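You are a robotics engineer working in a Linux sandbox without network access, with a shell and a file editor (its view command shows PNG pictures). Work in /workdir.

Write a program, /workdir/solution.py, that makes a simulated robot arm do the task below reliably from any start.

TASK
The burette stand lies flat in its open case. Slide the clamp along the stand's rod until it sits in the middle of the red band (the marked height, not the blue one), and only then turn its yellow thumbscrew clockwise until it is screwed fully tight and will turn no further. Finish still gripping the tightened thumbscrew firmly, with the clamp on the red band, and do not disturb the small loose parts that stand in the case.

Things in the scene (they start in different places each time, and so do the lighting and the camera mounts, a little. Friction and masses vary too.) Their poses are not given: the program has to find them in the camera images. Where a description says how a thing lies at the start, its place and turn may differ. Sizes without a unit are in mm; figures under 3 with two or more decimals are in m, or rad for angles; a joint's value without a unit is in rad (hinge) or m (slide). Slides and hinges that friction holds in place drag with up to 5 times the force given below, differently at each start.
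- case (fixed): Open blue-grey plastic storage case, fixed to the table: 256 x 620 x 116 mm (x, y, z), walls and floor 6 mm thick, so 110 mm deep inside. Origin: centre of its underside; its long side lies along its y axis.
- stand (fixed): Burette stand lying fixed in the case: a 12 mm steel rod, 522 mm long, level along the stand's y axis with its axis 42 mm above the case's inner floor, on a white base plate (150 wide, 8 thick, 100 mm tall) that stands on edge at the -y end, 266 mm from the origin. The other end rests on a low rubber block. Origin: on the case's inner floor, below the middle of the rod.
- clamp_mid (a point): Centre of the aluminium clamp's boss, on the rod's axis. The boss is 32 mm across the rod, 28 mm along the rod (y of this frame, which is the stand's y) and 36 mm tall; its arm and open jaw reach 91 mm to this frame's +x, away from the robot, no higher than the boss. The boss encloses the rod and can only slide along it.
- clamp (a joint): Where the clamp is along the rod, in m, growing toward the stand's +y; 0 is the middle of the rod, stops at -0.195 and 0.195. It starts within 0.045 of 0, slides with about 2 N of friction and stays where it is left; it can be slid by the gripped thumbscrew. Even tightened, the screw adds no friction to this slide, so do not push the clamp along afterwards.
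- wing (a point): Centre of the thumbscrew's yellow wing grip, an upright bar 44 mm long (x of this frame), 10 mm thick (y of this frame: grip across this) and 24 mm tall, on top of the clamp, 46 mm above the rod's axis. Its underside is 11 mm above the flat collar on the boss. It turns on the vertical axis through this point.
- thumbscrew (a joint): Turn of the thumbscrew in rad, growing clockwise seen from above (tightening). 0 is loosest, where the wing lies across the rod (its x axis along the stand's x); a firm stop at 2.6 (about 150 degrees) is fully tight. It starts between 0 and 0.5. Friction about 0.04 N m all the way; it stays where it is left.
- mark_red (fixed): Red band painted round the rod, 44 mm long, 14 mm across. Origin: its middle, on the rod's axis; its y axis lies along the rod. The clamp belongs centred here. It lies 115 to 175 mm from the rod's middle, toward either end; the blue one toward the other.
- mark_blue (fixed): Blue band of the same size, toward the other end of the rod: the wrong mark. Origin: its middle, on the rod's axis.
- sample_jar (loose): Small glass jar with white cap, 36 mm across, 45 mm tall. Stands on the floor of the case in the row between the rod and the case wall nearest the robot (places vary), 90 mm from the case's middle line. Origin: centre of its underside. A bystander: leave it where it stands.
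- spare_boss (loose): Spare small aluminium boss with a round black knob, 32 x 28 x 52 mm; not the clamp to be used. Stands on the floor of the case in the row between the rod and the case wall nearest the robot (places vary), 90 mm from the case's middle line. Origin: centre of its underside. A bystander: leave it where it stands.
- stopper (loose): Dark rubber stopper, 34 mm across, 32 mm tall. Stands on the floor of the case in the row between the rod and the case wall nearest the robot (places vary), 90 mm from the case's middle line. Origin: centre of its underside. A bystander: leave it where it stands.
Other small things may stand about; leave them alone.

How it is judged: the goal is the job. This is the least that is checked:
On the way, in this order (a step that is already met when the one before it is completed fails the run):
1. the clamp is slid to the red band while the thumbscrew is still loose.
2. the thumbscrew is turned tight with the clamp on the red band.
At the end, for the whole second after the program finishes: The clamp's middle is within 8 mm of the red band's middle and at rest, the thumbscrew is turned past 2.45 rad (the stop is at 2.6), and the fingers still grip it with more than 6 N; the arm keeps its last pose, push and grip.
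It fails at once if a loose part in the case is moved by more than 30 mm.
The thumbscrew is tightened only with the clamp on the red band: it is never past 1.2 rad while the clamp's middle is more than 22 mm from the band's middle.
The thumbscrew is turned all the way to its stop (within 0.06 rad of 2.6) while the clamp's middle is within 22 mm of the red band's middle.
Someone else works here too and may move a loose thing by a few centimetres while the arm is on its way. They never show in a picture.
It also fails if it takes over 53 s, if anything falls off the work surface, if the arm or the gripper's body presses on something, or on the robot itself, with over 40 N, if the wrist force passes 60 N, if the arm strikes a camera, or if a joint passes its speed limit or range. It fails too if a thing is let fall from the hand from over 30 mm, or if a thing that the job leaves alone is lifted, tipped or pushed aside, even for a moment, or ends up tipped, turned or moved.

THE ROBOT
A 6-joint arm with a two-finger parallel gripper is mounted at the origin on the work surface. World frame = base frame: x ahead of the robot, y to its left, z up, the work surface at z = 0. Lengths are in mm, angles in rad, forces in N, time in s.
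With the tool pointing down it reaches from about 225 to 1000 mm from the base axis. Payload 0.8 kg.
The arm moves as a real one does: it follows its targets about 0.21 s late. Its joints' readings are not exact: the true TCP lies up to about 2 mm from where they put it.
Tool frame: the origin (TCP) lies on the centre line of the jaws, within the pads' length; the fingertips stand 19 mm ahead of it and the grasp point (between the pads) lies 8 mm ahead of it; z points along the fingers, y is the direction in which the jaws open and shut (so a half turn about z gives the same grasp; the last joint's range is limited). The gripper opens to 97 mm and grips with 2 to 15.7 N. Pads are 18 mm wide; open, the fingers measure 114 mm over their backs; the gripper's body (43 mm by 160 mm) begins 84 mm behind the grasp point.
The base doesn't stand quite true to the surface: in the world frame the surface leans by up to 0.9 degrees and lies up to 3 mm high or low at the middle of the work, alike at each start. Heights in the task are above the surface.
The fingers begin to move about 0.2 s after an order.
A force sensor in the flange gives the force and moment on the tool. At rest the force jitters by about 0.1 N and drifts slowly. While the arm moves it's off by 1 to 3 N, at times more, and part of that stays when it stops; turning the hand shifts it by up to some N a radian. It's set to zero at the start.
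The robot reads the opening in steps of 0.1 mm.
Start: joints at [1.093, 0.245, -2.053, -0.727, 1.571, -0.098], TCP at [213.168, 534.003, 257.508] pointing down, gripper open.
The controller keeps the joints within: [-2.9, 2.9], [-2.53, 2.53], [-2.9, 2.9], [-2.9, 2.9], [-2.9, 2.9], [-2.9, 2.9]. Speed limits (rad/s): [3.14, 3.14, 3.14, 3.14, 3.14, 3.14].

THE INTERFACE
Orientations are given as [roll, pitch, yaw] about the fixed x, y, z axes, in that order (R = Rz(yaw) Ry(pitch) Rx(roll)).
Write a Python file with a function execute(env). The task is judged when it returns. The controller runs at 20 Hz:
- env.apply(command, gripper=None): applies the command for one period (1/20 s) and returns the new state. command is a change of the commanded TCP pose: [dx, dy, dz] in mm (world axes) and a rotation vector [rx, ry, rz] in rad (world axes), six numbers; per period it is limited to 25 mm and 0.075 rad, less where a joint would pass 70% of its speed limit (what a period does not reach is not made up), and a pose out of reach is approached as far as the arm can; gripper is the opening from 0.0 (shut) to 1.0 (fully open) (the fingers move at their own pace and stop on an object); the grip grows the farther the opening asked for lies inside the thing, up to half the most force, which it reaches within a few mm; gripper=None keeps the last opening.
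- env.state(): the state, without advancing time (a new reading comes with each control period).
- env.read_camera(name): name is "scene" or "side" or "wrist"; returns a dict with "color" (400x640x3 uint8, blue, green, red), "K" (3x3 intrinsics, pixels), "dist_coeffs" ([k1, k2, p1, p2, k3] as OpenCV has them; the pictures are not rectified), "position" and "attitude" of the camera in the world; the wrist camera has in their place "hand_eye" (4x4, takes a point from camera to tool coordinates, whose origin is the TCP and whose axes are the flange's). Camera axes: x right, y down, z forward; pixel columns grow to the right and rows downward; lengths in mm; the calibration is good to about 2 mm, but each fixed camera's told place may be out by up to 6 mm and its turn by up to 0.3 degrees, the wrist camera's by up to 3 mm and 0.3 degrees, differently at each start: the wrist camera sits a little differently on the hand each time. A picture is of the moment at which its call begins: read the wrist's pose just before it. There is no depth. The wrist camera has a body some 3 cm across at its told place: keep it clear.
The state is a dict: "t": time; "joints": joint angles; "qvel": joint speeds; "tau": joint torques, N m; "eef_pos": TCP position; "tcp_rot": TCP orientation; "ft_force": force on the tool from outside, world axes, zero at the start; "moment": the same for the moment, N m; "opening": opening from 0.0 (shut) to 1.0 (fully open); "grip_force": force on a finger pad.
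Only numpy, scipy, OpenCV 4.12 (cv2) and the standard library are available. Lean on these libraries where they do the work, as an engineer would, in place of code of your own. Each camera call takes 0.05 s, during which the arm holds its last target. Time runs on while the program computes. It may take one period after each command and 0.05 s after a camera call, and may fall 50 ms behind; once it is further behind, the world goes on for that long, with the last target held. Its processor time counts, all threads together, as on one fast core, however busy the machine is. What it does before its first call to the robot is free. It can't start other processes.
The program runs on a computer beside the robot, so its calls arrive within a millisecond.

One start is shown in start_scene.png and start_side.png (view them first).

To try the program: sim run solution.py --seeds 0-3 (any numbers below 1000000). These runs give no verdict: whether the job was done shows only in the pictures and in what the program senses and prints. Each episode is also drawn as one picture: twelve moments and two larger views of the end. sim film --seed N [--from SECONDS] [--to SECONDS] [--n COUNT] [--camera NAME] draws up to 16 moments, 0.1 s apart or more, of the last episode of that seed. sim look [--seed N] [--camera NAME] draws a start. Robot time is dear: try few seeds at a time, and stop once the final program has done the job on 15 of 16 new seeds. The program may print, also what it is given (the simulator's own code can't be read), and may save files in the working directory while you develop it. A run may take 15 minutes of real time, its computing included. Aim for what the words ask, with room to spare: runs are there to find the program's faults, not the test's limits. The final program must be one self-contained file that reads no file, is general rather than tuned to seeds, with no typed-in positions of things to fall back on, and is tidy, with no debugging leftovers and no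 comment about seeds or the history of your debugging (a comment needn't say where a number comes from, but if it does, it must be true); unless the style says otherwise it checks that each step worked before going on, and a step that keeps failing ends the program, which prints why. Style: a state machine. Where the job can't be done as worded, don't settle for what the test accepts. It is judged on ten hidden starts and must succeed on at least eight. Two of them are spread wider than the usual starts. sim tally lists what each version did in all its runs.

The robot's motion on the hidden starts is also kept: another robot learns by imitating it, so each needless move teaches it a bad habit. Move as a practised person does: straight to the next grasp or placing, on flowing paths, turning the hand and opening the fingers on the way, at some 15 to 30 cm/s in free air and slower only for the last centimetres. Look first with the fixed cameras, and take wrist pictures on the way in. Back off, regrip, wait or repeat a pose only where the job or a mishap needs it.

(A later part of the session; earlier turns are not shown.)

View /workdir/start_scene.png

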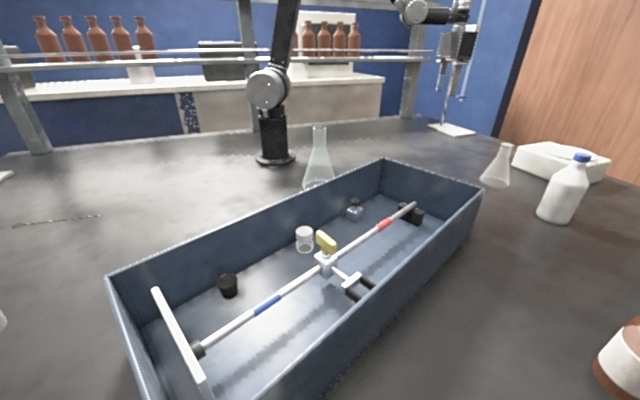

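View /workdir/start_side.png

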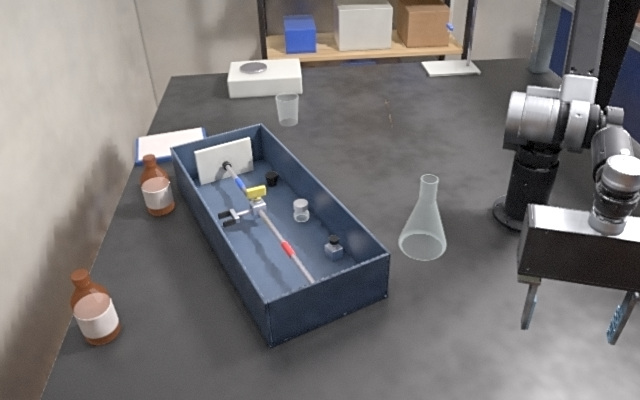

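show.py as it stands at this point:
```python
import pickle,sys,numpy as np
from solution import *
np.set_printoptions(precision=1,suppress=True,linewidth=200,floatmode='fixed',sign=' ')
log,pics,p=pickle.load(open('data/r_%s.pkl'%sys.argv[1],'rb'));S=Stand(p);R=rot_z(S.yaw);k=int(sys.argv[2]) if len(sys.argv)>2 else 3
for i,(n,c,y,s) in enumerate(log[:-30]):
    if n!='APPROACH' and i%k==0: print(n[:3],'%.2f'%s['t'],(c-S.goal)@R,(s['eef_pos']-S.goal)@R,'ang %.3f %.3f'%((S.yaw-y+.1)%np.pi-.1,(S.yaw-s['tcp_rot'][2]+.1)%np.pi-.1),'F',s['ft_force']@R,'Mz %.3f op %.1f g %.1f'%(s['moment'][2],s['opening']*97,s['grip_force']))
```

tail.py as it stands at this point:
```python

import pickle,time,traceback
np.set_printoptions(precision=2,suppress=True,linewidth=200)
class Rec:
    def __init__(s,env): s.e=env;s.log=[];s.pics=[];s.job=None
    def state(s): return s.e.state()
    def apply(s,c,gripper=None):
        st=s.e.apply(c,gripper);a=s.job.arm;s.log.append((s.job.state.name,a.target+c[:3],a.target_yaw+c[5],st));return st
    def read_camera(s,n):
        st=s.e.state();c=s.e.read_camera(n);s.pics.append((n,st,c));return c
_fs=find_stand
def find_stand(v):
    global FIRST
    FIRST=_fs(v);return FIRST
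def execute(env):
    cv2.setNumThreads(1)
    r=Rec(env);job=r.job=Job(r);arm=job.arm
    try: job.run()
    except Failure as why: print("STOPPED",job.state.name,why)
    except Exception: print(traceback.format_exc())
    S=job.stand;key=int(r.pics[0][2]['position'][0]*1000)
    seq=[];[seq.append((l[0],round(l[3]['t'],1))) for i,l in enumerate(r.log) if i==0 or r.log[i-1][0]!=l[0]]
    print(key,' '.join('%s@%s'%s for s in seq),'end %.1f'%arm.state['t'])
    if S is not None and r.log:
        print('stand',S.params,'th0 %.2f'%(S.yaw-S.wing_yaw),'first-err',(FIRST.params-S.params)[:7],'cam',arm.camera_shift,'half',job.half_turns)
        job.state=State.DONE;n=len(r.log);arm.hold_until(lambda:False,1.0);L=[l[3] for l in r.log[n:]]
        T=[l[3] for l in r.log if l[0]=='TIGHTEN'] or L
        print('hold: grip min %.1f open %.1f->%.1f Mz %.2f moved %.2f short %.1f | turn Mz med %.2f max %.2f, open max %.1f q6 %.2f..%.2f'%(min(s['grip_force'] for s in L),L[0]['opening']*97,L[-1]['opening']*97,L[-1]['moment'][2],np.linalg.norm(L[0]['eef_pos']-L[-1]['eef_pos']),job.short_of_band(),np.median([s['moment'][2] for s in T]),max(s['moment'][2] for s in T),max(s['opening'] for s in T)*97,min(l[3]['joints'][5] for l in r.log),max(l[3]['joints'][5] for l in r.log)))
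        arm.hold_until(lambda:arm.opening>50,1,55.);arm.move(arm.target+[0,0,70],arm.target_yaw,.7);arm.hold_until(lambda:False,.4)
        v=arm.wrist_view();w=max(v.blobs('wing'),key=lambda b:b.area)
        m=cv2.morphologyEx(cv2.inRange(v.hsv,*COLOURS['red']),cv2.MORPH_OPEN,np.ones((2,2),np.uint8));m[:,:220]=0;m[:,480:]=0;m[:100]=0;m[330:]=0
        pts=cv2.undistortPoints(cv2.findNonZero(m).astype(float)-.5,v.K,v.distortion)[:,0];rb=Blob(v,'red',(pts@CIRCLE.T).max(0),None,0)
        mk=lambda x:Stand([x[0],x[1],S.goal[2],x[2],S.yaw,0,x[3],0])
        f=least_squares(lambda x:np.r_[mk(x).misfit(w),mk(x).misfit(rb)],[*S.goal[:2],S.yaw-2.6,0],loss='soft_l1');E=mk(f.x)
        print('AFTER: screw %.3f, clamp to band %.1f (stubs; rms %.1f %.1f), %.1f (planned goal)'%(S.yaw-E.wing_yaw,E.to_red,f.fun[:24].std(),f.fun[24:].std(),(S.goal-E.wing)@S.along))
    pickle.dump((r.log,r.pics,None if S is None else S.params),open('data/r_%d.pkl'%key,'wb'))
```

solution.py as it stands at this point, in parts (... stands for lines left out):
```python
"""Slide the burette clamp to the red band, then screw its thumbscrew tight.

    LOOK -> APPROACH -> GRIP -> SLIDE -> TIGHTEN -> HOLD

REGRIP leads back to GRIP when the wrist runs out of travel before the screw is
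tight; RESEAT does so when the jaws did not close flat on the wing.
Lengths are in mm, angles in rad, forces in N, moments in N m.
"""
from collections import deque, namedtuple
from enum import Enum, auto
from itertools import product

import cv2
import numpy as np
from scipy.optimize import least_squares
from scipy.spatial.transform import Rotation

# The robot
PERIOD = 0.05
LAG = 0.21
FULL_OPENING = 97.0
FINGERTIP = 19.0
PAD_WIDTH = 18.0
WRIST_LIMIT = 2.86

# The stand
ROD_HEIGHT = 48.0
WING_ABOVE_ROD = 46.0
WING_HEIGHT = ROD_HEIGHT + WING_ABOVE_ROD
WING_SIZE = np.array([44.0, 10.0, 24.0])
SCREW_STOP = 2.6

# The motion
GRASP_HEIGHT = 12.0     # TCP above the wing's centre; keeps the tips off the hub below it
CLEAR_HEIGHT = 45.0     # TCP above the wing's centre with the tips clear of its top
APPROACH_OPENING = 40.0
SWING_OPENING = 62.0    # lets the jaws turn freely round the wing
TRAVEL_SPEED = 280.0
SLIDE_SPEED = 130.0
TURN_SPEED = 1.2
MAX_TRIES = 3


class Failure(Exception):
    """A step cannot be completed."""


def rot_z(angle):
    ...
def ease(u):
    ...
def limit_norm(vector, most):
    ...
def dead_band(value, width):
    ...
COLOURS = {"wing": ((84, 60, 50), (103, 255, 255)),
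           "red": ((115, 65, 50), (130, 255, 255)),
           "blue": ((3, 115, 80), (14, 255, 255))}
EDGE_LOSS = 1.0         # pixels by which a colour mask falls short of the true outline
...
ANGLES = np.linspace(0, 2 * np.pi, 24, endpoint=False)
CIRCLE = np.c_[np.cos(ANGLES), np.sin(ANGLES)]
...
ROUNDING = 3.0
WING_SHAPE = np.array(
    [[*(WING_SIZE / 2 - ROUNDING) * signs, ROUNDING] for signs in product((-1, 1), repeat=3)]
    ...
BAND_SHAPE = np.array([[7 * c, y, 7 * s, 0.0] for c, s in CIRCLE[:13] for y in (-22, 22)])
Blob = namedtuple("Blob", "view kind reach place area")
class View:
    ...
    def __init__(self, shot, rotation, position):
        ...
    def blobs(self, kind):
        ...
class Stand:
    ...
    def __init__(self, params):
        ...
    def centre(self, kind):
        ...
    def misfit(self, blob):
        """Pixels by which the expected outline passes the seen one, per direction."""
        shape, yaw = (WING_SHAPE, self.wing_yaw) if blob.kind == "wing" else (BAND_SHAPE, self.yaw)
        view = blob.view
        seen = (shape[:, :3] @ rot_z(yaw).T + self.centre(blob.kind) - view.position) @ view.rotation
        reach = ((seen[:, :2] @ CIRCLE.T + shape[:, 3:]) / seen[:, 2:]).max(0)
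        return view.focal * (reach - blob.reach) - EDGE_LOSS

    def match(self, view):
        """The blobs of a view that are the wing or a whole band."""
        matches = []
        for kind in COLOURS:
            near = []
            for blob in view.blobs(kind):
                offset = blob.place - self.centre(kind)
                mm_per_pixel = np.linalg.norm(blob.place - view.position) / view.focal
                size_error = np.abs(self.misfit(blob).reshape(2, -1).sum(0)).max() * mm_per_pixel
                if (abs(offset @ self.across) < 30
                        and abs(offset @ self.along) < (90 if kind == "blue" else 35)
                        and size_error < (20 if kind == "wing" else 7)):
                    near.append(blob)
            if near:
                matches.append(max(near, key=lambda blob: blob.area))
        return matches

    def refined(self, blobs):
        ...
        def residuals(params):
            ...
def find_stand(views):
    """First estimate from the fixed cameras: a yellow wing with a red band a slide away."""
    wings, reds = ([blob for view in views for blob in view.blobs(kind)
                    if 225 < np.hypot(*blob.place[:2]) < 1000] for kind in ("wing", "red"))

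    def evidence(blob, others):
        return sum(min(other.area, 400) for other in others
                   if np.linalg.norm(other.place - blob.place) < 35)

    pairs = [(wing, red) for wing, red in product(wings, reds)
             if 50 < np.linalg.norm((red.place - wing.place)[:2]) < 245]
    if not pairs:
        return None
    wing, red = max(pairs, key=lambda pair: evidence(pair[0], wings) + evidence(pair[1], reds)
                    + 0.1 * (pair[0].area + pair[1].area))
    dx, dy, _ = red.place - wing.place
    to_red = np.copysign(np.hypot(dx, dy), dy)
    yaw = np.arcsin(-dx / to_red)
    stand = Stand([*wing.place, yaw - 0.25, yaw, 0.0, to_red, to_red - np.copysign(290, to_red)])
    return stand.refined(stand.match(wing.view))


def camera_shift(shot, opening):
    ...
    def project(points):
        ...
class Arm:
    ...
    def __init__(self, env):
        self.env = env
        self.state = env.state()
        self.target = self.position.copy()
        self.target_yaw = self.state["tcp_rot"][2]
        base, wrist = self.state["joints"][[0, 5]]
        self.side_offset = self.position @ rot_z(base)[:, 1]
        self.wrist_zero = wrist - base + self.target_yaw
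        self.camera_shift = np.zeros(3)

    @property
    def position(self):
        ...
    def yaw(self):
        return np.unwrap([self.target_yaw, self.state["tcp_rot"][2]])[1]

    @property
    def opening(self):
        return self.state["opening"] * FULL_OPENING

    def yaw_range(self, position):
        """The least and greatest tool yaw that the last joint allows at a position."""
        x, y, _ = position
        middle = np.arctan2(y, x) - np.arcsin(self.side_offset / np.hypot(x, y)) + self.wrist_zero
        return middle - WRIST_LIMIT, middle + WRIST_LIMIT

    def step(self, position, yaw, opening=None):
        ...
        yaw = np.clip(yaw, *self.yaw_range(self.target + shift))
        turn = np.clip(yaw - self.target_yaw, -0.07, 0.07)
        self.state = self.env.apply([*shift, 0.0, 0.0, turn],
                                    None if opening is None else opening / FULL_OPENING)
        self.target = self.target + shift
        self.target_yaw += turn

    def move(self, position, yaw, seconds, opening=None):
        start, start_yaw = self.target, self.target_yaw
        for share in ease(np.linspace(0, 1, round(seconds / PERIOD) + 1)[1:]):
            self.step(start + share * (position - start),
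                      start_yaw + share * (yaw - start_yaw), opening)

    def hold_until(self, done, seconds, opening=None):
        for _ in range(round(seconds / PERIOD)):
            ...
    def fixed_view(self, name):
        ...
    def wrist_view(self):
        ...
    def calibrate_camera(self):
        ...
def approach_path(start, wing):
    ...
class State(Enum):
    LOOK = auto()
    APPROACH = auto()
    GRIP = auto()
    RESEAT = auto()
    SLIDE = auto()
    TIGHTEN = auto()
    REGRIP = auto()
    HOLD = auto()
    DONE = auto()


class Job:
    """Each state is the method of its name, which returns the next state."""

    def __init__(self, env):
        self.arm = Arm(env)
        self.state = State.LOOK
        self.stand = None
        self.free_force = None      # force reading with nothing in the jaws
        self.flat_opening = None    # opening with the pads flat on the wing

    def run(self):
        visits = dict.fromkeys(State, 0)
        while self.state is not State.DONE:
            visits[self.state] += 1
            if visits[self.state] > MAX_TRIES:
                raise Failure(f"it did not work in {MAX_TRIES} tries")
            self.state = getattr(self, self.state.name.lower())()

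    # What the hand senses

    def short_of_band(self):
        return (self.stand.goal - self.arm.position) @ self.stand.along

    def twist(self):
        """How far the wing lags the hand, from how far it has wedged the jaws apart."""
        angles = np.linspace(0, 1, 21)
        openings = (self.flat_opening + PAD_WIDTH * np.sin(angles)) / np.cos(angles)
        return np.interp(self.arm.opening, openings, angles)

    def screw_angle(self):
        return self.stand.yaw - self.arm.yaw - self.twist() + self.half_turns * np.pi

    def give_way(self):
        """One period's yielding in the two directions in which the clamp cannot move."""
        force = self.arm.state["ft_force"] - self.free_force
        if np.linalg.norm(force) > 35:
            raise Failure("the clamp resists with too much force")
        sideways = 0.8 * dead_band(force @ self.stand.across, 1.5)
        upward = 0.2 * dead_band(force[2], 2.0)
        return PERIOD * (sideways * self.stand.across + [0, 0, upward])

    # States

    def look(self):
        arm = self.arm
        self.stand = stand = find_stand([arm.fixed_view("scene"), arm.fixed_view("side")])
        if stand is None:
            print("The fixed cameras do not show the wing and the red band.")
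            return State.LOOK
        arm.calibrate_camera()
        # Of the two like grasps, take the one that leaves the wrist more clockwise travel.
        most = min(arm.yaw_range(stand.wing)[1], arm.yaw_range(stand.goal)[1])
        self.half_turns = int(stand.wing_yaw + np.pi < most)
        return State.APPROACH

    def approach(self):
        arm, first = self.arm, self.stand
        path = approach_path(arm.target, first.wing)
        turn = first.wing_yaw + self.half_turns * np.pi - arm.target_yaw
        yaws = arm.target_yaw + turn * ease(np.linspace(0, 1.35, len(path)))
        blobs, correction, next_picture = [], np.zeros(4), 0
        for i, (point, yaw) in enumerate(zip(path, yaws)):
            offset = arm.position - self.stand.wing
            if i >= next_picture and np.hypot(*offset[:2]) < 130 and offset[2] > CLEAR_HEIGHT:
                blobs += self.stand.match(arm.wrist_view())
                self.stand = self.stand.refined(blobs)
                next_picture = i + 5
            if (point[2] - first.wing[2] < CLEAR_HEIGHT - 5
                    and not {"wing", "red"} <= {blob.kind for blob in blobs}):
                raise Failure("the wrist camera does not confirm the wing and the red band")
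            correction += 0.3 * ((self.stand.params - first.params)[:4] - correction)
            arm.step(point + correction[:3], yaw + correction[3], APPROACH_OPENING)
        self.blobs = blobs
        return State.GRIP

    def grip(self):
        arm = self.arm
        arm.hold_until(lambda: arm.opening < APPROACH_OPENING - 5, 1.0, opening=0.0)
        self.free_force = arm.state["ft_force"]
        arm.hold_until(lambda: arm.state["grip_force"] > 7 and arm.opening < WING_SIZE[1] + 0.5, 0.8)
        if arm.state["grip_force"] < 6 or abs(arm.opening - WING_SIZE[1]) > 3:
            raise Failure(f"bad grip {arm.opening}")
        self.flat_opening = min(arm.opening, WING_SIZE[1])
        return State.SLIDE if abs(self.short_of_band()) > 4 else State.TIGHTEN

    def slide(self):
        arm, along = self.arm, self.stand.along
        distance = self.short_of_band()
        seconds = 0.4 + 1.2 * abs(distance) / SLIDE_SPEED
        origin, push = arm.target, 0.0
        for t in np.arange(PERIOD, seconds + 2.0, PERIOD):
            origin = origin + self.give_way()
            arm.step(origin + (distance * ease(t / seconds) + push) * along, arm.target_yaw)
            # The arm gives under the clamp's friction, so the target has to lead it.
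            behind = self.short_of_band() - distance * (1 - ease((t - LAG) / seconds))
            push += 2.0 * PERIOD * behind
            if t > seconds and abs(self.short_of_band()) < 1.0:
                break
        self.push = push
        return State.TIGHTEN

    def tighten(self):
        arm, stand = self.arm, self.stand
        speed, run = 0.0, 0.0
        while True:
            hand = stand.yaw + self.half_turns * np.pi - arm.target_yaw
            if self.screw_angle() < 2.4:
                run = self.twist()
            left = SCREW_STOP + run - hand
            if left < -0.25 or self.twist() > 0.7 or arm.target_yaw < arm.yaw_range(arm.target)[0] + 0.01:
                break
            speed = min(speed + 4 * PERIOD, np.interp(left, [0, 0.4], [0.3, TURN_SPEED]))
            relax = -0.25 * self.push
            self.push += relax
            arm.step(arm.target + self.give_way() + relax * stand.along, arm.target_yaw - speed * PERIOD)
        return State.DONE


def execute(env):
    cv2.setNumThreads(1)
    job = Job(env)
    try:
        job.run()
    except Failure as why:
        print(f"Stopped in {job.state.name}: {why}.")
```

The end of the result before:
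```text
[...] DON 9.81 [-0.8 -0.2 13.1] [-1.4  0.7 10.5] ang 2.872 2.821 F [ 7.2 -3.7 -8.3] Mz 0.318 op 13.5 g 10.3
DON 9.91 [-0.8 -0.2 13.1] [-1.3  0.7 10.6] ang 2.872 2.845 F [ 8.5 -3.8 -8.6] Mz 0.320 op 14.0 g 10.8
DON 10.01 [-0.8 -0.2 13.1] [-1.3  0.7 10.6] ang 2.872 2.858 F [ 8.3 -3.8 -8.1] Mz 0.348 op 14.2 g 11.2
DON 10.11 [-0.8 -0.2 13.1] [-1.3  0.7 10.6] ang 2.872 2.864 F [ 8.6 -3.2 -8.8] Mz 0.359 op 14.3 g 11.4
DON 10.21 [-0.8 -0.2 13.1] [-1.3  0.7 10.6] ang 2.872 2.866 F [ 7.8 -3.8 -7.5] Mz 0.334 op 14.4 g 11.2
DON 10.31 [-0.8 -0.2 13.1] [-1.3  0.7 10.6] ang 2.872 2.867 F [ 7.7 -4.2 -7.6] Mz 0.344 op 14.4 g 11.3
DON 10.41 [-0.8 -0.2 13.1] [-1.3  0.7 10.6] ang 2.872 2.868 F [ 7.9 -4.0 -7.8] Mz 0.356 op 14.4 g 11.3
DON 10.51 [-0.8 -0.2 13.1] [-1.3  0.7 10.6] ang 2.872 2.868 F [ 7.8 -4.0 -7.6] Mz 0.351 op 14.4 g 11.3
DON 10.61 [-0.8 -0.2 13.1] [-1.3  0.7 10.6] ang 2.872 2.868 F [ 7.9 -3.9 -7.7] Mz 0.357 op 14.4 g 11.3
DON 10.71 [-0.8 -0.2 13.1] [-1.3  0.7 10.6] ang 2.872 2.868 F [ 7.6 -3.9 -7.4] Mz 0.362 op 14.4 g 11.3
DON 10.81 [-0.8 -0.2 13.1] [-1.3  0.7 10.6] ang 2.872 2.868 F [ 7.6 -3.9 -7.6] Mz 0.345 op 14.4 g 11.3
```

```bash
cd /workdir; python3 - <<'E'
s=open('solution.py').read()
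i=s.index('class Job:');j=s.index('def execute(env):')
s=s[:i]+'''class Job:
    """Each state is the method of its name, which returns the next state."""

    def __init__(self, env):
        self.arm = Arm(env)
        self.state = State.LOOK
        self.stand = None
        self.blobs = []             # what the wrist camera has seen of the stand
        self.flip = 0.0             # tool yaw less wing yaw: none or a half turn
        self.free_force = None      # force reading with nothing in the jaws

    def run(self):
        visits = Counter()
        while self.state is not State.DONE:
            visits[self.state] += 1
            if visits[self.state] > MAX_TRIES:
                raise Failure(f"it did not work in {MAX_TRIES} tries")
            self.state = getattr(self, self.state.name.lower())()

    # Helpers

    def observe(self, kinds):
        """Refine the stand with one more wrist picture."""
        found = self.stand.match(self.arm.wrist_view(), kinds)
        if found:
            self.blobs += found
            self.stand = self.stand.refined(self.blobs)

    def has_seen(self, *kinds):
        return any(blob.kind in kinds for blob in self.blobs)

    def choose_grasp(self):
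        """Turn the hand half round if the wrist would otherwise run out before the screw's stop."""
        stand = self.stand
        least, most = self.arm.yaw_range(stand.goal)
        runs_out = stand.yaw - SCREW_STOP - STOP_OVERTURN < least
        can_flip = stand.wing_yaw + np.pi < min(most, self.arm.yaw_range(stand.wing)[1])
        self.flip = np.pi if runs_out and can_flip else 0.0

    def holds_wing(self):
        return (self.arm.state["grip_force"] > FIRM_GRIP
                and self.arm.opening > WING_SIZE[1] - 2 and self.twist() < 0.45)

    def short_of_band(self):
        return (self.stand.goal - self.arm.position) @ self.stand.along

    def twist(self):
        """How far the wing lags the hand, from how far it has wedged the jaws apart."""
        angles = np.linspace(0, 1, 21)
        openings = (WING_SIZE[1] + PAD_WIDTH * np.sin(angles)) / np.cos(angles)
        return np.interp(self.arm.opening, openings, angles)

    def wing_yaw(self):
        return self.arm.yaw - self.flip + self.twist()

    def give_way(self):
        """One period's yielding in the two directions in which the clamp cannot move."""
        force = self.arm.state["ft_force"] - self.free_force
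        if np.linalg.norm(force) > FORCE_LIMIT:
            raise Failure("the clamp resists with too much force")
        sideways = 0.8 * dead_band(force @ self.stand.across, 1.5)
        upward = 0.2 * dead_band(force[2], 2.0)
        return PERIOD * (sideways * self.stand.across + [0, 0, upward])

    # States

    def look(self):
        self.stand = find_stand([self.arm.fixed_view("scene"), self.arm.fixed_view("side")])
        if self.stand is None:
            print("The fixed cameras do not show the wing and the red band.")
            return State.LOOK
        self.arm.calibrate_camera()
        self.choose_grasp()
        return State.APPROACH

    def approach(self):
        """One sweep down to the wing, steered by wrist pictures taken on the way in."""
        arm, first = self.arm, self.stand
        path = approach_path(arm.target, first.wing)
        turn = first.wing_yaw + self.flip - arm.target_yaw
        yaws = arm.target_yaw + turn * ease(np.linspace(0, 1.35, len(path)))
        correction, next_picture = np.zeros(4), 0
        for i, (point, yaw) in enumerate(zip(path, yaws)):
            offset = arm.position - self.stand.wing
            if i >= next_picture and np.hypot(*offset[:2]) < 130 and offset[2] > CLEAR_HEIGHT:
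                self.observe(COLOURS)
                next_picture = i + 5
            if (point[2] - first.wing[2] < CLEAR_HEIGHT - 5
                    and not (self.has_seen("wing") and self.has_seen("red", "blue"))):
                print("The wrist camera did not find the wing and a band on the way in.")
                return State.RESEAT
            correction += 0.3 * ((self.stand.params - first.params)[:4] - correction)
            arm.step(point + correction[:3], yaw + correction[3], APPROACH_OPENING)
        return State.GRIP

    def grip(self):
        arm = self.arm
        arm.hold_until(lambda: arm.opening < APPROACH_OPENING - 5, 1.0, opening=0.0)
        self.free_force = arm.state["ft_force"]
        arm.hold_until(lambda: self.holds_wing() and self.twist() < 0.06, 0.5)
        if not self.holds_wing() or self.twist() > 0.2:
            print(f"The jaws did not close flat on the wing (opening {arm.opening:.1f} mm).")
            return State.RESEAT
        return State.SLIDE if abs(self.short_of_band()) > ON_BAND else State.TIGHTEN

    def slide(self):
        arm = self.arm
        began, start, full_way = arm.state["t"], arm.position, abs(self.short_of_band())
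        seconds = 0.5 + 1.2 * full_way / SLIDE_SPEED
        offset = arm.target - start
        # A far band is out of the wrist camera's sight until the clamp nears it.
        pictures_at = [] if self.has_seen("red") else [90, 115, 140]
        while (t := arm.state["t"] - began) < seconds or abs(self.short_of_band()) > 1.0:
            if not self.holds_wing():
                print("The wing slipped in the jaws while sliding.")
                return State.RESEAT
            if t > seconds + 3.0:
                raise Failure("the clamp does not reach the red band")
            if pictures_at and abs(self.short_of_band()) < pictures_at[-1]:
                pictures_at.pop()
                self.observe(["red"])
            way, along = self.stand.goal - start, self.stand.along
            # The arm gives under the clamp's friction, so its target has to lead it.
            behind = (start + way * ease((t - LAG) / seconds) - arm.position) @ along
            offset = offset + 2.0 * PERIOD * behind * along + self.give_way()
            arm.step(start + way * ease((t + PERIOD) / seconds) + offset, arm.target_yaw)
        if not self.has_seen("red"):
            raise Failure("the wrist camera never found the red band")
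        return State.TIGHTEN

    def tighten(self):
        """Turn clockwise until the stop is felt: the moment rises and the jaws start to wedge."""
        arm, stand = self.arm, self.stand
        lead = ((arm.target - stand.goal) @ stand.along) * stand.along
        running = deque(maxlen=6)
        speed, time_at_limit = 0.0, 0.0
        while time_at_limit < 2 * LAG:
            if not self.holds_wing():
                print("The wing slipped in the jaws while turning.")
                return State.RESEAT
            to_stop = self.wing_yaw() - (stand.yaw - SCREW_STOP)
            load = np.array([arm.state["moment"][2], self.twist()])
            if to_stop > 0.1 or not running:
                running.append(load)
            extra_moment, extra_twist = load - np.median(running, axis=0)
            if to_stop < 0.1 and (extra_moment > 0.2 or (extra_moment > 0.03 and extra_twist > 0.04)):
                return State.HOLD
            if to_stop < -0.4:
                raise Failure("the thumbscrew turns on past where its stop should be")
            left = to_stop + arm.target_yaw - arm.yaw
            speed = min(speed + 4 * PERIOD, np.interp(left, [-0.02, 0.35], [FEEL_SPEED, TURN_SPEED]))
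            # The lead left from sliding is let go, so that the clamp is pushed no further.
            position, yaw = arm.target + self.give_way() - 0.25 * lead, arm.target_yaw - speed * PERIOD
            lead *= 0.75
            arm.step(position, yaw)
            if yaw < arm.yaw_range(position)[0]:
                time_at_limit += PERIOD
        return State.REGRIP

    def regrip(self):
        """Open the jaws and swing them half a turn back round the wing."""
        arm = self.arm
        wing_yaw = self.wing_yaw()
        if not arm.hold_until(lambda: arm.opening > WING_SIZE[0] / 2, 1.0, SWING_OPENING):
            raise Failure("the jaws do not open")
        self.flip += np.pi
        arm.move(arm.target, wing_yaw + self.flip)
        return State.GRIP

    def reseat(self):
        """After a mishap: let go, rise, find the wing afresh and come down on it again."""
        arm, old = self.arm, self.stand
        slid = (arm.position - old.wing) @ old.along
        self.stand = Stand([*(old.wing + slid * old.along), arm.yaw - self.flip, old.yaw,
                            old.along[2], old.to_red - slid, old.to_blue - slid])
        self.blobs = [blob for blob in self.blobs if blob.kind != "wing"]
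        if not arm.hold_until(lambda: arm.opening > WING_SIZE[0], 1.0, SWING_OPENING):
            raise Failure("the jaws do not open")
        arm.move(self.stand.wing + [0, 0, 2 * CLEAR_HEIGHT], arm.target_yaw)
        self.observe(COLOURS)
        if not (self.has_seen("wing") and self.has_seen("red", "blue")):
            raise Failure("the wrist camera does not find the wing and a band")
        self.choose_grasp()
        for height in (CLEAR_HEIGHT, GRASP_HEIGHT):
            arm.move(self.stand.wing + [0, 0, height], self.stand.wing_yaw + self.flip)
        return State.GRIP

    def hold(self):
        arm = self.arm
        arm.hold_until(lambda: np.abs(arm.state["qvel"]).max() < 0.01, 1.0)
        if not self.holds_wing():
            print("The grip on the tightened thumbscrew is not firm.")
            return State.RESEAT
        if abs(self.short_of_band()) > ON_BAND:
            raise Failure("the clamp left the middle of the red band")
        return State.DONE


'''+s[j:]
def rep(a,b):
    global s
    assert s.count(a)==1,a
    s=s.replace(a,b)
rep('import deque,','import Counter, deque,')
rep('WRIST_LIMIT = 2.86','WRIST_LIMIT = 2.87')
rep('GRASP_HEIGHT = 12.0','GRASP_HEIGHT = 13.0')
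rep('MAX_TRIES = 3','''FEEL_SPEED = 0.25       # of the turn, while feeling for the stop
STOP_OVERTURN = 0.18    # wrist travel past the stop that feeling it may take

# The checks
ON_BAND = 4.0
FIRM_GRIP = 7.0
FORCE_LIMIT = 40.0
MAX_TRIES = 3''')
rep('def match(self, view):','def match(self, view, kinds):')
rep('for kind in COLOURS:','for kind in kinds:')
rep('stand.match(wing.view)','stand.match(wing.view, COLOURS)')
rep('''    def move(self, position, yaw, seconds, opening=None):
        start, start_yaw = self.target, self.target_yaw
''','''    def move(self, position, yaw):
        start, start_yaw = self.target, self.target_yaw
        seconds = max(0.4 + np.linalg.norm(position - start) / 200, 1.1 * abs(yaw - start_yaw))
''')
rep('''            self.step(start + share * (position - start),
                      start_yaw + share * (yaw - start_yaw), opening)''','''            self.step(start + share * (position - start), start_yaw + share * (yaw - start_yaw))''')
rep("RESEAT does so when the jaws did not close flat on the wing.","RESEAT does so when the wing was missed or has slipped.")
open('solution.py','w').write(s)
t=open('tail.py').read()
t=t.replace("arm.hold_until(lambda:arm.opening>50,1,55.);arm.move(arm.target+[0,0,70],arm.target_yaw,.7)","arm.hold_until(lambda:arm.opening>50,1,55.);print('held force (tool axes)',(L[-1]['ft_force']-arm.state['ft_force'])@rot_z(arm.yaw),'bias drift',arm.state['ft_force']-(job.free_force if job.free_force is not None else 0),dict(Counter(b.kind for b in job.blobs)),'rms',np.array([S.misfit(b).std() for b in job.blobs]).max().round(1));arm.move(arm.target+[0,0,70],arm.target_yaw)")
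open('tail.py','w').write(t)
E
cat solution.py tail.py > dev.py; sim run dev.py --seeds 0-2; sim run dev.py --seeds 4-5
```

```text
seed 0: stopped at 9.66 s: the program stopped with an error, or used up its computing time (9.66 s, 0.06 s of it while the program computed)
  peaks (forces smoothed over 0.04 s; joint_speed as a share of its limit): {'wrist_N': 21.4, 'joint_speed': 0.44}
  printed:
    Traceback (most recent call last):
      File "/workdir/dev.py", line 573, in execute
        print('stand',S.params,'th0 %.2f'%(S.yaw-S.wing_yaw),'first-err',(FIRST.params-S.params)[:7],'cam',arm.camera_shift,'half',job.half_turns)
                                                                                                                                   ^^^^^^^^^^^^^^
    AttributeError: 'Job' object has no attribute 'half_turns'
    923088 APPROACH@0.3 GRIP@4.2 SLIDE@4.6 TIGHTEN@6.3 HOLD@9.2 end 9.7
seed 1: stopped at 9.91 s: the program stopped with an error, or used up its computing time (9.91 s, 0.06 s of it while the program computed)
  peaks (forces smoothed over 0.04 s; joint_speed as a share of its limit): {'wrist_N': 17.94, 'joint_speed': 0.39}
  printed:
    Traceback (most recent call last):
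      File "/workdir/dev.py", line 573, in execute
        print('stand',S.params,'th0 %.2f'%(S.yaw-S.wing_yaw),'first-err',(FIRST.params-S.params)[:7],'cam',arm.camera_shift,'half',job.half_turns)
                                                                                                                                   ^^^^^^^^^^^^^^
    AttributeError: 'Job' object has no attribute 'half_turns'
    925971 APPROACH@0.3 GRIP@3.9 SLIDE@4.4 TIGHTEN@6.5 HOLD@9.5 end 9.9
seed 2: stopped at 10.11 s: the program stopped with an error, or used up its computing time (10.11 s, 0.06 s of it while the program computed)
  peaks (forces smoothed over 0.04 s; joint_speed as a share of its limit): {'wrist_N': 18.46, 'joint_speed': 0.4}
  printed:
    Traceback (most recent call last):
      File "/workdir/dev.py", line 573, in execute
        print('stand',S.params,'th0 %.2f'%(S.yaw-S.wing_yaw),'first-err',(FIRST.params-S.params)[:7],'cam',arm.camera_shift,'half',job.half_turns)
                                                                                                                                   ^^^^^^^^^^^^^^
    AttributeError: 'Job' object has no attribute 'half_turns'
    942430 APPROACH@0.3 GRIP@4.4 SLIDE@4.9 TIGHTEN@6.8 HOLD@9.7 end 10.1
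seed 0 drawn, picture: /workdir/pics/film_11_0.png
seed 1 drawn, picture: /workdir/pics/film_11_1.png
seed 2 drawn, picture: /workdir/pics/film_11_2.png
3 run
seed 4: stopped at 9.96 s: the program stopped with an error, or used up its computing time (9.96 s, 0.06 s of it while the program computed)
  peaks (forces smoothed over 0.04 s; joint_speed as a share of its limit): {'wrist_N': 31.59, 'joint_speed': 0.44}
  printed:
    Traceback (most recent call last):
      File "/workdir/dev.py", line 573, in execute
        print('stand',S.params,'th0 %.2f'%(S.yaw-S.wing_yaw),'first-err',(FIRST.params-S.params)[:7],'cam',arm.camera_shift,'half',job.half_turns)
                                                                                                                                   ^^^^^^^^^^^^^^
    AttributeError: 'Job' object has no attribute 'half_turns'
    939223 APPROACH@0.3 GRIP@3.9 SLIDE@4.3 TIGHTEN@6.7 HOLD@9.5 end 10.0
seed 5: stopped at 9.60 s: the program stopped with an error, or used up its computing time (9.6 s)
  peaks (forces smoothed over 0.04 s; joint_speed as a share of its limit): {'wrist_N': 18.79, 'joint_speed': 0.53}
  printed:
    Traceback (most recent call last):
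      File "/workdir/dev.py", line 573, in execute
        print('stand',S.params,'th0 %.2f'%(S.yaw-S.wing_yaw),'first-err',(FIRST.params-S.params)[:7],'cam',arm.camera_shift,'half',job.half_turns)
                                                                                                                                   ^^^^^^^^^^^^^^
    AttributeError: 'Job' object has no attribute 'half_turns'
    929453 APPROACH@0.2 GRIP@3.7 SLIDE@4.2 TIGHTEN@6.4 HOLD@9.2 end 9.6
seed 4 drawn, picture: /workdir/pics/film_13_4.png
seed 5 drawn, picture: /workdir/pics/film_13_5.png
2 run
```

```bash
cd /workdir; sed -i "s/'half',job.half_turns/'flip %.1f'%job.flip/" tail.py; cat solution.py tail.py > dev.py; sim run dev.py --seeds 4 && python3 show.py 939223 2 | head -62
```

View /workdir/pics/film_13_4.png

```text
seed 4: ran (14.01 s, 0.06 s of it while the program computed)
  peaks (forces smoothed over 0.04 s; joint_speed as a share of its limit): {'wrist_N': 31.59, 'joint_speed': 0.44}
  printed:
    939223 APPROACH@0.3 GRIP@3.9 SLIDE@4.3 TIGHTEN@6.7 HOLD@9.5 end 10.0
    stand [ 548.06  106.85   94.22   -0.48   -0.4    -0.01 -183.1   123.72] th0 0.08 first-err [ 0.19  7.12 -0.77 -0.13  0.02  0.01 -4.27] cam [ 0.3 -0.6 -3. ] flip 3.1
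    hold: grip min 10.1 open 11.8->11.8 Mz 0.18 moved 0.01 short 2.0 | turn Mz med 0.16 max 0.25, open max 10.9 q6 -2.87..-0.10
    held force (tool axes) [ 7.67  0.27 -4.79] bias drift [-4.58  5.78 -0.32] {'wing': 5, 'blue': 5, 'red': 3} rms 0.8
    AFTER: screw 2.628, clamp to band 1.5 (stubs; rms 0.9 0.5), 0.3 (planned goal)
seed 4 drawn, picture: /workdir/pics/film_14_4.png
1 run
GRI 3.91 [   0.0  183.1   12.1] [   0.0  183.6   15.3] ang 0.085 0.083 F [ 5.1  1.5 -0.9] Mz -0.004 op 40.0 g 0.0
GRI 4.01 [   0.0  183.1   12.1] [   0.0  183.6   13.8] ang 0.085 0.084 F [ 5.3  1.1 -0.1] Mz -0.022 op 40.0 g 0.0
GRI 4.11 [   0.0  183.1   12.1] [   0.1  183.6   13.3] ang 0.085 0.084 F [ 5.2  1.1  0.1] Mz -0.026 op 30.8 g 0.0
GRI 4.21 [   0.0  183.1   12.1] [   0.1  183.6   13.2] ang 0.085 0.084 F [ 5.4  1.2  0.3] Mz -0.036 op 16.6 g 0.0
SLI 4.31 [ -0.0 182.8  12.1] [   0.1  183.3   13.1] ang 0.085 0.086 F [ 3.5 -1.1  4.4] Mz -0.109 op 10.0 g 7.9
SLI 4.41 [ -0.0 180.6  11.9] [   0.2  183.2   13.1] ang 0.085 0.086 F [ 3.2 -0.5  4.2] Mz -0.095 op 10.0 g 7.9
SLI 4.51 [ -0.1 176.5  11.7] [   0.1  183.1   13.1] ang 0.085 0.087 F [ 4.2  2.8  3.2] Mz -0.099 op 10.0 g 7.8
SLI 4.61 [ -0.1 170.5  11.3] [   0.2  182.7   13.1] ang 0.085 0.085 F [ 4.0  8.5  3.9] Mz -0.105 op 10.1 g 7.9
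SLI 4.71 [ -0.2 162.7  10.8] [   0.4  180.4   12.9] ang 0.085 0.083 F [-0.4  9.2 14.3] Mz -0.057 op 10.1 g 7.9
SLI 4.81 [ -0.4 153.1  10.5] [   0.9  175.2   11.9] ang 0.085 0.082 F [  1.9   8.4  15.1] Mz -0.110 op 10.1 g 7.9
SLI 4.91 [ -0.6 142.4  10.0] [   1.2  167.7   11.3] ang 0.085 0.082 F [  2.1   9.4  14.2] Mz -0.091 op 10.1 g 7.9
SLI 5.01 [ -0.8 130.8   9.5] [   1.3  158.5   11.0] ang 0.085 0.082 F [  1.5   9.6  14.2] Mz -0.090 op 10.1 g 7.9
SLI 5.11 [ -1.0 118.6   8.9] [   1.5  148.1   10.7] ang 0.085 0.082 F [  1.9   9.5  13.8] Mz -0.078 op 10.1 g 7.9
SLI 5.21 [ -1.1 106.0   8.3] [   1.6  136.7   10.3] ang 0.085 0.082 F [  3.6   9.6  14.4] Mz -0.089 op 10.1 g 7.9
SLI 5.31 [-1.1 93.2  7.6] [   1.8  124.6    9.8] ang 0.085 0.083 F [  3.4   9.6  14.9] Mz -0.073 op 10.1 g 7.9
SLI 5.41 [-1.2 80.3  7.0] [   1.9  112.0    9.2] ang 0.085 0.083 F [  3.8   9.5  14.2] Mz -0.085 op 10.1 g 7.8
SLI 5.51 [-1.2 67.7  6.3] [  2.1  99.3   8.6] ang 0.085 0.083 F [  4.3   9.5  14.6] Mz -0.116 op 10.1 g 7.8
SLI 5.61 [-1.2 55.5  5.7] [  2.2  86.5   8.0] ang 0.085 0.083 F [  4.9   9.7  14.7] Mz -0.086 op 10.1 g 7.8
SLI 5.71 [-1.2 43.9  5.2] [  2.3  73.8   7.3] ang 0.085 0.083 F [  5.3   9.4  15.9] Mz -0.097 op 10.1 g 7.8
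SLI 5.81 [-1.2 33.0  4.7] [  2.4  61.8   7.1] ang 0.085 0.083 F [  1.9   9.4  22.4] Mz -0.096 op 10.1 g 11.1
SLI 5.91 [-1.4 23.1  4.4] [  2.5  50.3   7.0] ang 0.085 0.083 F [-1.1  8.9 25.3] Mz -0.085 op 10.1 g 13.1
SLI 6.01 [-1.8 14.3  4.2] [  2.5  39.6   7.0] ang 0.088 0.083 F [-1.1  8.5 27.9] Mz -0.096 op 10.1 g 14.6
SLI 6.11 [-2.2  6.8  4.2] [  2.5  29.7   7.1] ang 0.104 0.085 F [-1.9  9.0 29.6] Mz -0.085 op 10.1 g 14.8
SLI 6.21 [-2.6  0.9  4.4] [  2.5  20.8   7.1] ang 0.116 0.091 F [-0.3  9.8 29.5] Mz 0.025 op 10.1 g 15.1
SLI 6.31 [-3.0 -3.2  4.6] [  2.5  13.2   7.2] ang 0.124 0.101 F [  0.8   7.8  27.3] Mz 0.132 op 10.1 g 16.1
SLI 6.41 [-3.2 -5.3  5.0] [ 2.5  7.2  7.3] ang 0.128 0.111 F [  3.5   8.7  24.9] Mz 0.136 op 10.1 g 15.9
SLI 6.51 [-3.2 -5.6  5.4] [ 2.4  2.8  7.3] ang 0.129 0.119 F [  5.0   8.5  21.5] Mz 0.137 op 10.1 g 15.5
SLI 6.61 [-3.2 -5.7  5.8] [ 2.4  0.4  7.4] ang 0.129 0.123 F [  6.6   8.1  18.7] Mz 0.128 op 10.1 g 15.0
TIG 6.71 [-3.2 -3.2  6.1] [ 2.3 -0.8  7.4] ang 0.159 0.125 F [  8.6   7.7  14.6] Mz 0.106 op 10.1 g 14.5
TIG 6.81 [-3.0 -1.8  6.3] [ 2.3 -0.8  7.5] ang 0.229 0.138 F [  8.5   8.0  11.7] Mz 0.127 op 10.1 g 14.2
TIG 6.91 [-2.9 -1.0  6.5] [ 2.3 -0.9  7.5] ang 0.339 0.179 F [ 10.0   8.2  11.9] Mz 0.120 op 10.1 g 14.0
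TIG 7.01 [-2.6 -0.5  6.7] [ 2.2 -1.1  7.5] ang 0.459 0.253 F [ 10.9   7.3  11.6] Mz 0.133 op 10.1 g 13.6
TIG 7.11 [-2.2 -0.3  6.9] [ 2.1 -1.3  7.5] ang 0.579 0.351 F [ 10.8   6.1  10.6] Mz 0.152 op 10.1 g 13.3
TIG 7.21 [-1.9 -0.2  7.0] [ 2.0 -1.5  7.5] ang 0.699 0.461 F [ 11.0   4.6  11.7] Mz 0.149 op 10.1 g 13.0
TIG 7.31 [-1.6 -0.1  7.2] [ 1.9 -1.8  7.5] ang 0.819 0.578 F [ 11.5   4.6  13.0] Mz 0.169 op 10.1 g 12.8
TIG 7.41 [-1.2 -0.0  7.5] [ 1.7 -2.0  7.5] ang 0.939 0.696 F [  9.4   2.8  12.1] Mz 0.159 op 10.1 g 12.7
TIG 7.51 [-1.0 -0.0  7.7] [ 1.6 -2.2  7.5] ang 1.059 0.816 F [  8.1   2.2  13.6] Mz 0.154 op 10.1 g 12.8
TIG 7.61 [-0.9  0.0  7.9] [ 1.4 -2.4  7.5] ang 1.179 0.935 F [  7.2   1.9  14.3] Mz 0.159 op 10.1 g 12.9
TIG 7.71 [-0.9  0.0  8.2] [ 1.1 -2.5  7.5] ang 1.299 1.055 F [  7.2   1.4  15.1] Mz 0.167 op 10.1 g 13.0
TIG 7.81 [-0.9  0.0  8.4] [ 0.9 -2.7  7.5] ang 1.419 1.175 F [  5.6   0.5  13.3] Mz 0.182 op 10.1 g 13.2
TIG 7.91 [-0.9  0.0  8.6] [ 0.6 -2.8  7.4] ang 1.539 1.295 F [  2.8   1.4  13.9] Mz 0.162 op 10.1 g 13.5
TIG 8.01 [-1.0  0.0  8.9] [ 0.4 -2.8  7.4] ang 1.659 1.415 F [  1.5   0.7  13.5] Mz 0.173 op 10.1 g 13.7
TIG 8.11 [-1.2  0.0  9.1] [ 0.1 -2.9  7.4] ang 1.779 1.535 F [-0.2 -0.5 12.3] Mz 0.189 op 10.1 g 14.0
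TIG 8.21 [-1.5  0.0  9.3] [-0.2 -2.9  7.4] ang 1.899 1.655 F [-0.4  0.6 12.2] Mz 0.188 op 10.1 g 14.1
TIG 8.31 [-1.9  0.0  9.5] [-0.4 -2.8  7.5] ang 2.019 1.775 F [-2.5  2.1 12.0] Mz 0.181 op 10.1 g 14.2
TIG 8.41 [-2.4  0.0  9.7] [-0.7 -2.8  7.5] ang 2.139 1.895 F [-5.8  2.3 10.0] Mz 0.179 op 10.1 g 14.3
TIG 8.51 [-3.2  0.0  9.8] [-1.0 -2.7  7.5] ang 2.259 2.015 F [-5.8  4.2  7.7] Mz 0.170 op 10.1 g 14.3
TIG 8.61 [-3.9  0.0  9.9] [-1.3 -2.6  7.5] ang 2.371 2.135 F [-1.6  4.0  4.2] Mz 0.163 op 10.1 g 13.9
TIG 8.71 [-4.3  0.0 10.0] [-1.6 -2.4  7.6] ang 2.456 2.251 F [ 0.1  6.5  1.8] Mz 0.131 op 10.1 g 13.6
TIG 8.81 [-4.5  0.0 10.0] [-1.9 -2.3  7.6] ang 2.520 2.354 F [ 2.1  6.8  0.3] Mz 0.142 op 10.1 g 13.3
TIG 8.91 [-4.6  0.0 10.0] [-2.1 -2.1  7.6] ang 2.569 2.438 F [ 2.9  8.5 -0.5] Mz 0.133 op 10.1 g 13.2
TIG 9.01 [-4.7  0.0 10.0] [-2.2 -2.0  7.6] ang 2.607 2.506 F [ 3.0  8.4 -1.6] Mz 0.130 op 10.1 g 13.1
TIG 9.11 [-4.7  0.0 10.0] [-2.3 -1.9  7.6] ang 2.635 2.558 F [ 3.8  8.8 -0.6] Mz 0.126 op 10.1 g 13.1
TIG 9.21 [-4.7  0.0 10.0] [-2.4 -1.8  7.6] ang 2.660 2.598 F [ 3.3  9.9 -0.5] Mz 0.135 op 10.1 g 13.0
TIG 9.31 [-4.7  0.0 10.0] [-2.4 -1.8  7.6] ang 2.685 2.630 F [ 3.2  8.8 -0.8] Mz 0.203 op 10.3 g 13.7
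TIG 9.41 [-4.8  0.0 10.0] [-2.5 -1.8  7.6] ang 2.710 2.658 F [ 2.4  9.3  0.1] Mz 0.253 op 10.6 g 13.7
HOL 9.51 [-4.8  0.0 10.0] [-2.7 -1.8  7.6] ang 2.722 2.684 F [ 2.5  8.1  0.9] Mz 0.230 op 11.0 g 12.7
HOL 9.61 [-4.8  0.0 10.0] [-2.8 -1.9  7.6] ang 2.722 2.705 F [ 3.2  7.7  0.4] Mz 0.234 op 11.4 g 12.0
HOL 9.71 [-4.8  0.0 10.0] [-2.8 -1.9  7.6] ang 2.722 2.716 F [ 3.0  7.6  1.0] Mz 0.211 op 11.6 g 11.5
HOL 9.81 [-4.8  0.0 10.0] [-2.9 -1.9  7.7] ang 2.722 2.722 F [ 3.7  7.6 -1.1] Mz 0.230 op 11.6 g 11.1
HOL 9.91 [-4.8  0.0 10.0] [-3.0 -1.9  7.7] ang 2.722 2.724 F [ 6.1  8.0 -5.5] Mz 0.199 op 11.8 g 10.3
DON 10.01 [-4.8  0.0 10.0] [-3.0 -1.9  7.7] ang 2.722 2.725 F [ 6.3  8.2 -5.3] Mz 0.190 op 11.8 g 10.3
```

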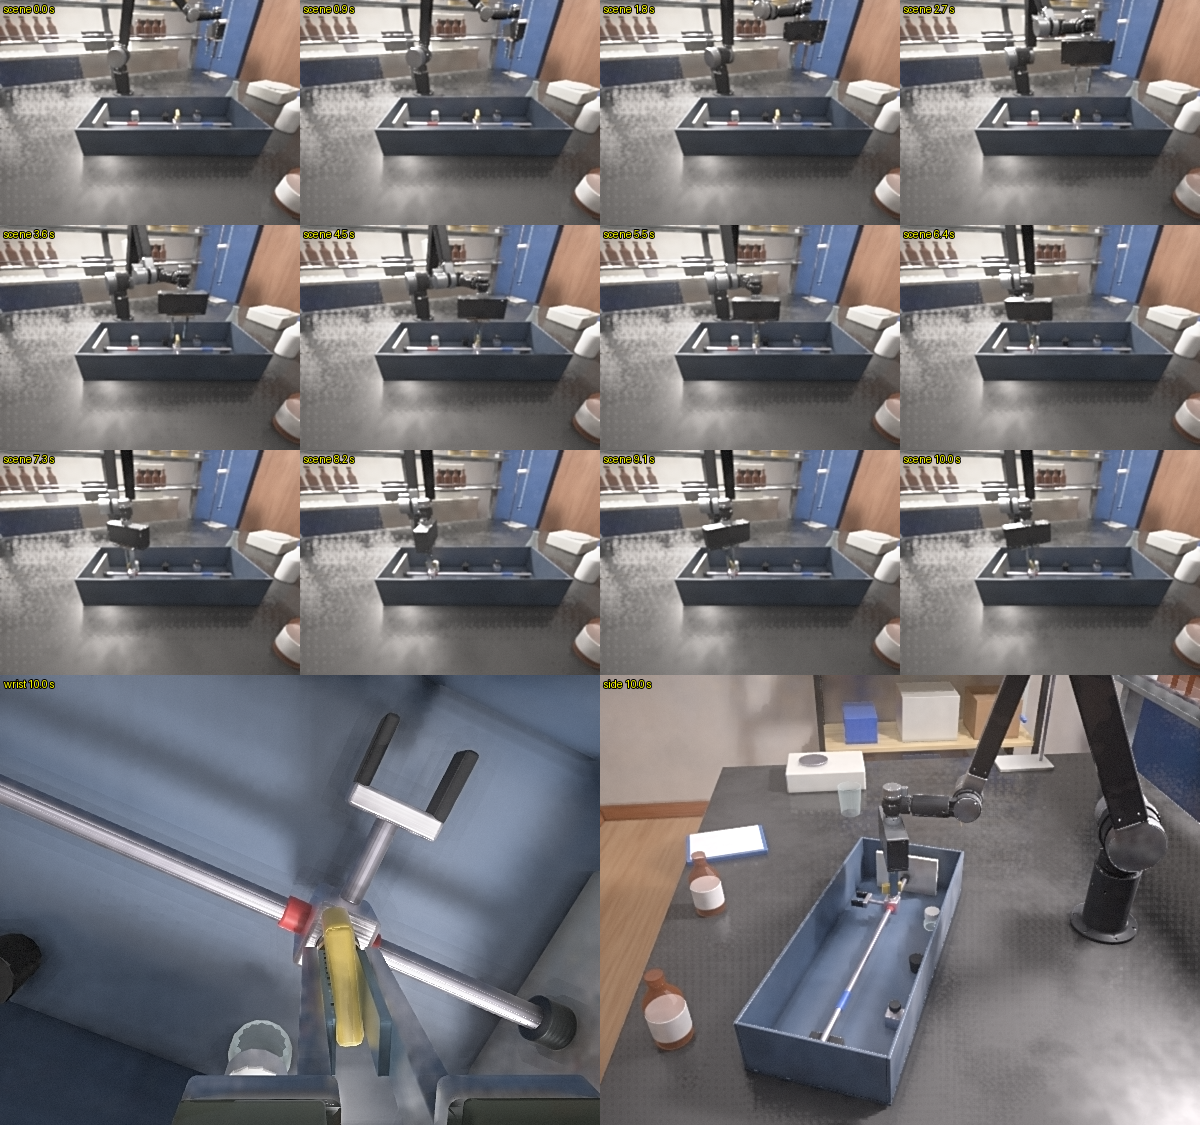

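```bash
cd /workdir; python3 - <<'E'
s=open('solution.py').read()
def rep(a,b):
    global s
    assert s.count(a)==1,a
    s=s.replace(a,b)
rep('''            way, along = self.stand.goal - start, self.stand.along
''','''            along = self.stand.along
            way = ((self.stand.goal - start) @ along) * along
''')
rep('STOP_OVERTURN = 0.18','STOP_OVERTURN = 0.13')
rep('can_flip = stand.wing_yaw + np.pi <','can_flip = stand.wing_yaw + np.pi + 0.08 <')
rep('''        self.free_force = None      # force reading with nothing in the jaws
''','')
rep('self.free_force = arm.state["ft_force"]','arm.tare()')
rep('self.arm.state["ft_force"] - self.free_force','self.arm.force')
rep('''        self.camera_shift = np.zeros(3)
''','''        self.camera_shift = np.zeros(3)
        self.start_yaw = self.target_yaw
        self.turning_bias, self.fixed_bias = np.zeros(3), np.zeros(3)
''')
rep('''    def yaw_range(self''','''    @property
    def force(self):
        return self.state["ft_force"] - rot_z(self.yaw) @ self.turning_bias - self.fixed_bias

    def tare(self):
        """With the jaws empty, split the force reading into a fixed and a turning part."""
        reading, turned = self.state["ft_force"], rot_z(self.yaw) - rot_z(self.start_yaw)
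        self.turning_bias = np.linalg.solve(turned.T @ turned + 0.5 * np.eye(3), turned.T @ reading)
        self.fixed_bias = reading - rot_z(self.yaw) @ self.turning_bias

    def yaw_range(self''')
open('solution.py','w').write(s)
t=open('tail.py').read()
t=t.replace("arm.state['ft_force']-(job.free_force if job.free_force is not None else 0)","arm.force,'raw',arm.state['ft_force']-([l[3] for l in r.log if l[0]=='GRIP'] or L)[3]['ft_force']")
open('tail.py','w').write(t)
E
cat solution.py tail.py > dev.py; sim run dev.py --seeds 6-11 | grep -v -e drawn -e printed
```

```text
seed 6: ran (14.46 s, 0.06 s of it while the program computed)
  peaks (forces smoothed over 0.04 s; joint_speed as a share of its limit): {'wrist_N': 17.01, 'joint_speed': 0.44}
    924768 APPROACH@0.3 GRIP@4.4 SLIDE@4.8 TIGHTEN@7.3 HOLD@10.0 end 10.4
    stand [ 456.69 -107.87   95.73   -0.66   -0.24    0.    198.66 -143.73] th0 0.43 first-err [-1.32  1.58 -1.74 -0.06 -0.01 -0.    4.35] cam [ 0.9 -1.2  1.5] flip 3.1
    hold: grip min 8.6 open 11.9->11.9 Mz 0.35 moved 0.00 short -0.4 | turn Mz med 0.17 max 0.35, open max 11.0 q6 -2.84..-0.10
    held force (tool axes) [  7.09  -2.11 -12.75] bias drift [ 1.25 -0.65 -0.74] raw [ 7.91 -1.86 -0.45] {'red': 3, 'wing': 4, 'blue': 4} rms 5.0
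    AFTER: screw 2.612, clamp to band 0.2 (stubs; rms 0.8 0.5), -0.5 (planned goal)
seed 7: ran (14.26 s, 0.06 s of it while the program computed)
  peaks (forces smoothed over 0.04 s; joint_speed as a share of its limit): {'wrist_N': 16.69, 'joint_speed': 0.39}
    917428 APPROACH@0.3 GRIP@4.1 SLIDE@4.6 TIGHTEN@6.9 HOLD@9.8 end 10.3
    stand [ 674.04  126.09   95.68   -0.35   -0.03   -0.03 -172.18  116.28] th0 0.32 first-err [  1.14   5.38  -2.21  -0.02   0.     0.03 -10.1 ] cam [ 1.2  0.  -0.5] flip 0.0
    hold: grip min 7.8 open 12.5->12.4 Mz 0.08 moved 2.33 short -0.8 | turn Mz med 0.09 max 0.14, open max 11.6 q6 -0.12..2.66
    held force (tool axes) [  5.87   0.7  -14.45] bias drift [-0.28  0.35 -0.02] raw [-3.4   3.47  0.46] {'wing': 5, 'blue': 3, 'red': 2} rms 1.1
    AFTER: screw 2.607, clamp to band -2.7 (stubs; rms 0.8 0.5), -0.8 (planned goal)
seed 8: ran (13.71 s, 0.06 s of it while the program computed)
  peaks (forces smoothed over 0.04 s; joint_speed as a share of its limit): {'wrist_N': 14.48, 'joint_speed': 0.41}
    956487 APPROACH@0.3 GRIP@4.2 SLIDE@4.6 TIGHTEN@6.4 HOLD@9.3 end 9.7
    stand [ 537.81    3.64   96.28   -0.52   -0.22    0.03  116.85 -157.9 ] th0 0.30 first-err [ -3.07 -11.74  -2.83  -0.21  -0.09  -0.03  14.86] cam [ 1.8  0.6 -0.5] flip 3.1
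    hold: grip min 9.9 open 13.3->13.3 Mz 0.20 moved 0.01 short -2.8 | turn Mz med 0.19 max 0.31, open max 12.4 q6 -2.72..0.01
    held force (tool axes) [ 5.24 -0.6  -3.68] bias drift [-1.88  1.77 -0.89] raw [-11.12   5.08  -0.78] {'wing': 5, 'red': 4, 'blue': 1} rms 1.1
    AFTER: screw 2.634, clamp to band -2.9 (stubs; rms 1.0 0.6), -3.7 (planned goal)
seed 9: ran (13.8 s, 0.05 s of it while the program computed)
  peaks (forces smoothed over 0.04 s; joint_speed as a share of its limit): {'wrist_N': 21.54, 'joint_speed': 0.39}
    930697 APPROACH@0.2 GRIP@3.9 SLIDE@4.3 TIGHTEN@6.3 HOLD@9.3 end 9.8
    stand [ 492.97   55.51   96.86    0.12    0.29   -0.    145.42 -152.11] th0 0.17 first-err [ 3.27 18.45 -3.52  0.07  0.03  0.   -5.87] cam [ 1.5 -1.8 -0.5] flip 0.0
    hold: grip min 10.7 open 14.4->14.4 Mz 0.35 moved 0.00 short 0.1 | turn Mz med 0.28 max 0.35, open max 13.4 q6 -0.17..2.87
    held force (tool axes) [ -7.92   6.62 -11.52] bias drift [-2.04  1.1   0.45] raw [-3.3   4.45  0.24] {'wing': 5, 'red': 5} rms 2.4
    AFTER: screw 2.602, clamp to band 1.7 (stubs; rms 1.2 0.5), 0.2 (planned goal)
seed 10: ran (14.15 s)
  peaks (forces smoothed over 0.04 s; joint_speed as a share of its limit): {'wrist_N': 16.01, 'joint_speed': 0.39}
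    926282 APPROACH@0.2 GRIP@4.3 SLIDE@4.8 TIGHTEN@6.8 HOLD@9.7 end 10.1
    stand [ 603.62  -52.23   97.97   -0.45   -0.37   -0.01 -138.81  143.75] th0 0.09 first-err [-1.39 10.04 -4.43 -0.09  0.    0.01 -7.43] cam [ 2.7  1.5 -2. ] flip 0.0
    hold: grip min 8.3 open 11.6->11.8 Mz 0.07 moved 0.00 short 1.1 | turn Mz med 0.02 max 0.10, open max 10.9 q6 -0.11..2.68
    held force (tool axes) [ -6.63   0.1  -13.94] bias drift [ 0.5  -0.9  -0.01] raw [ 0.22 -4.01  0.  ] {'wing': 5, 'red': 4} rms 3.4
    AFTER: screw 2.596, clamp to band -1.0 (stubs; rms 0.8 0.5), 0.7 (planned goal)
seed 11: ran (13.9 s, 0.05 s of it while the program computed)
  peaks (forces smoothed over 0.04 s; joint_speed as a share of its limit): {'wrist_N': 15.93, 'joint_speed': 0.39}
    917860 APPROACH@0.2 GRIP@4.3 SLIDE@4.8 TIGHTEN@6.8 HOLD@9.3 end 9.8
    stand [ 488.9   -92.3    99.01   -1.13   -0.72   -0.   -138.67  128.81] th0 0.41 first-err [-6.92  1.79 -8.06  0.23  0.08  0.   -4.55] cam [ 3.3 -1.2 -2.5] flip 0.0
    hold: grip min 8.6 open 11.6->11.8 Mz 0.19 moved 0.01 short 0.8 | turn Mz med 0.07 max 0.14, open max 10.9 q6 -0.10..2.85
    held force (tool axes) [ 1.99 -6.08  4.39] bias drift [ 0.39 -0.73 -0.72] raw [ 3.49 -2.04 -0.71] {'wing': 4, 'red': 4, 'blue': 4} rms 1.9
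    AFTER: screw 2.620, clamp to band -0.3 (stubs; rms 0.7 0.5), -1.4 (planned goal)
6 run
```

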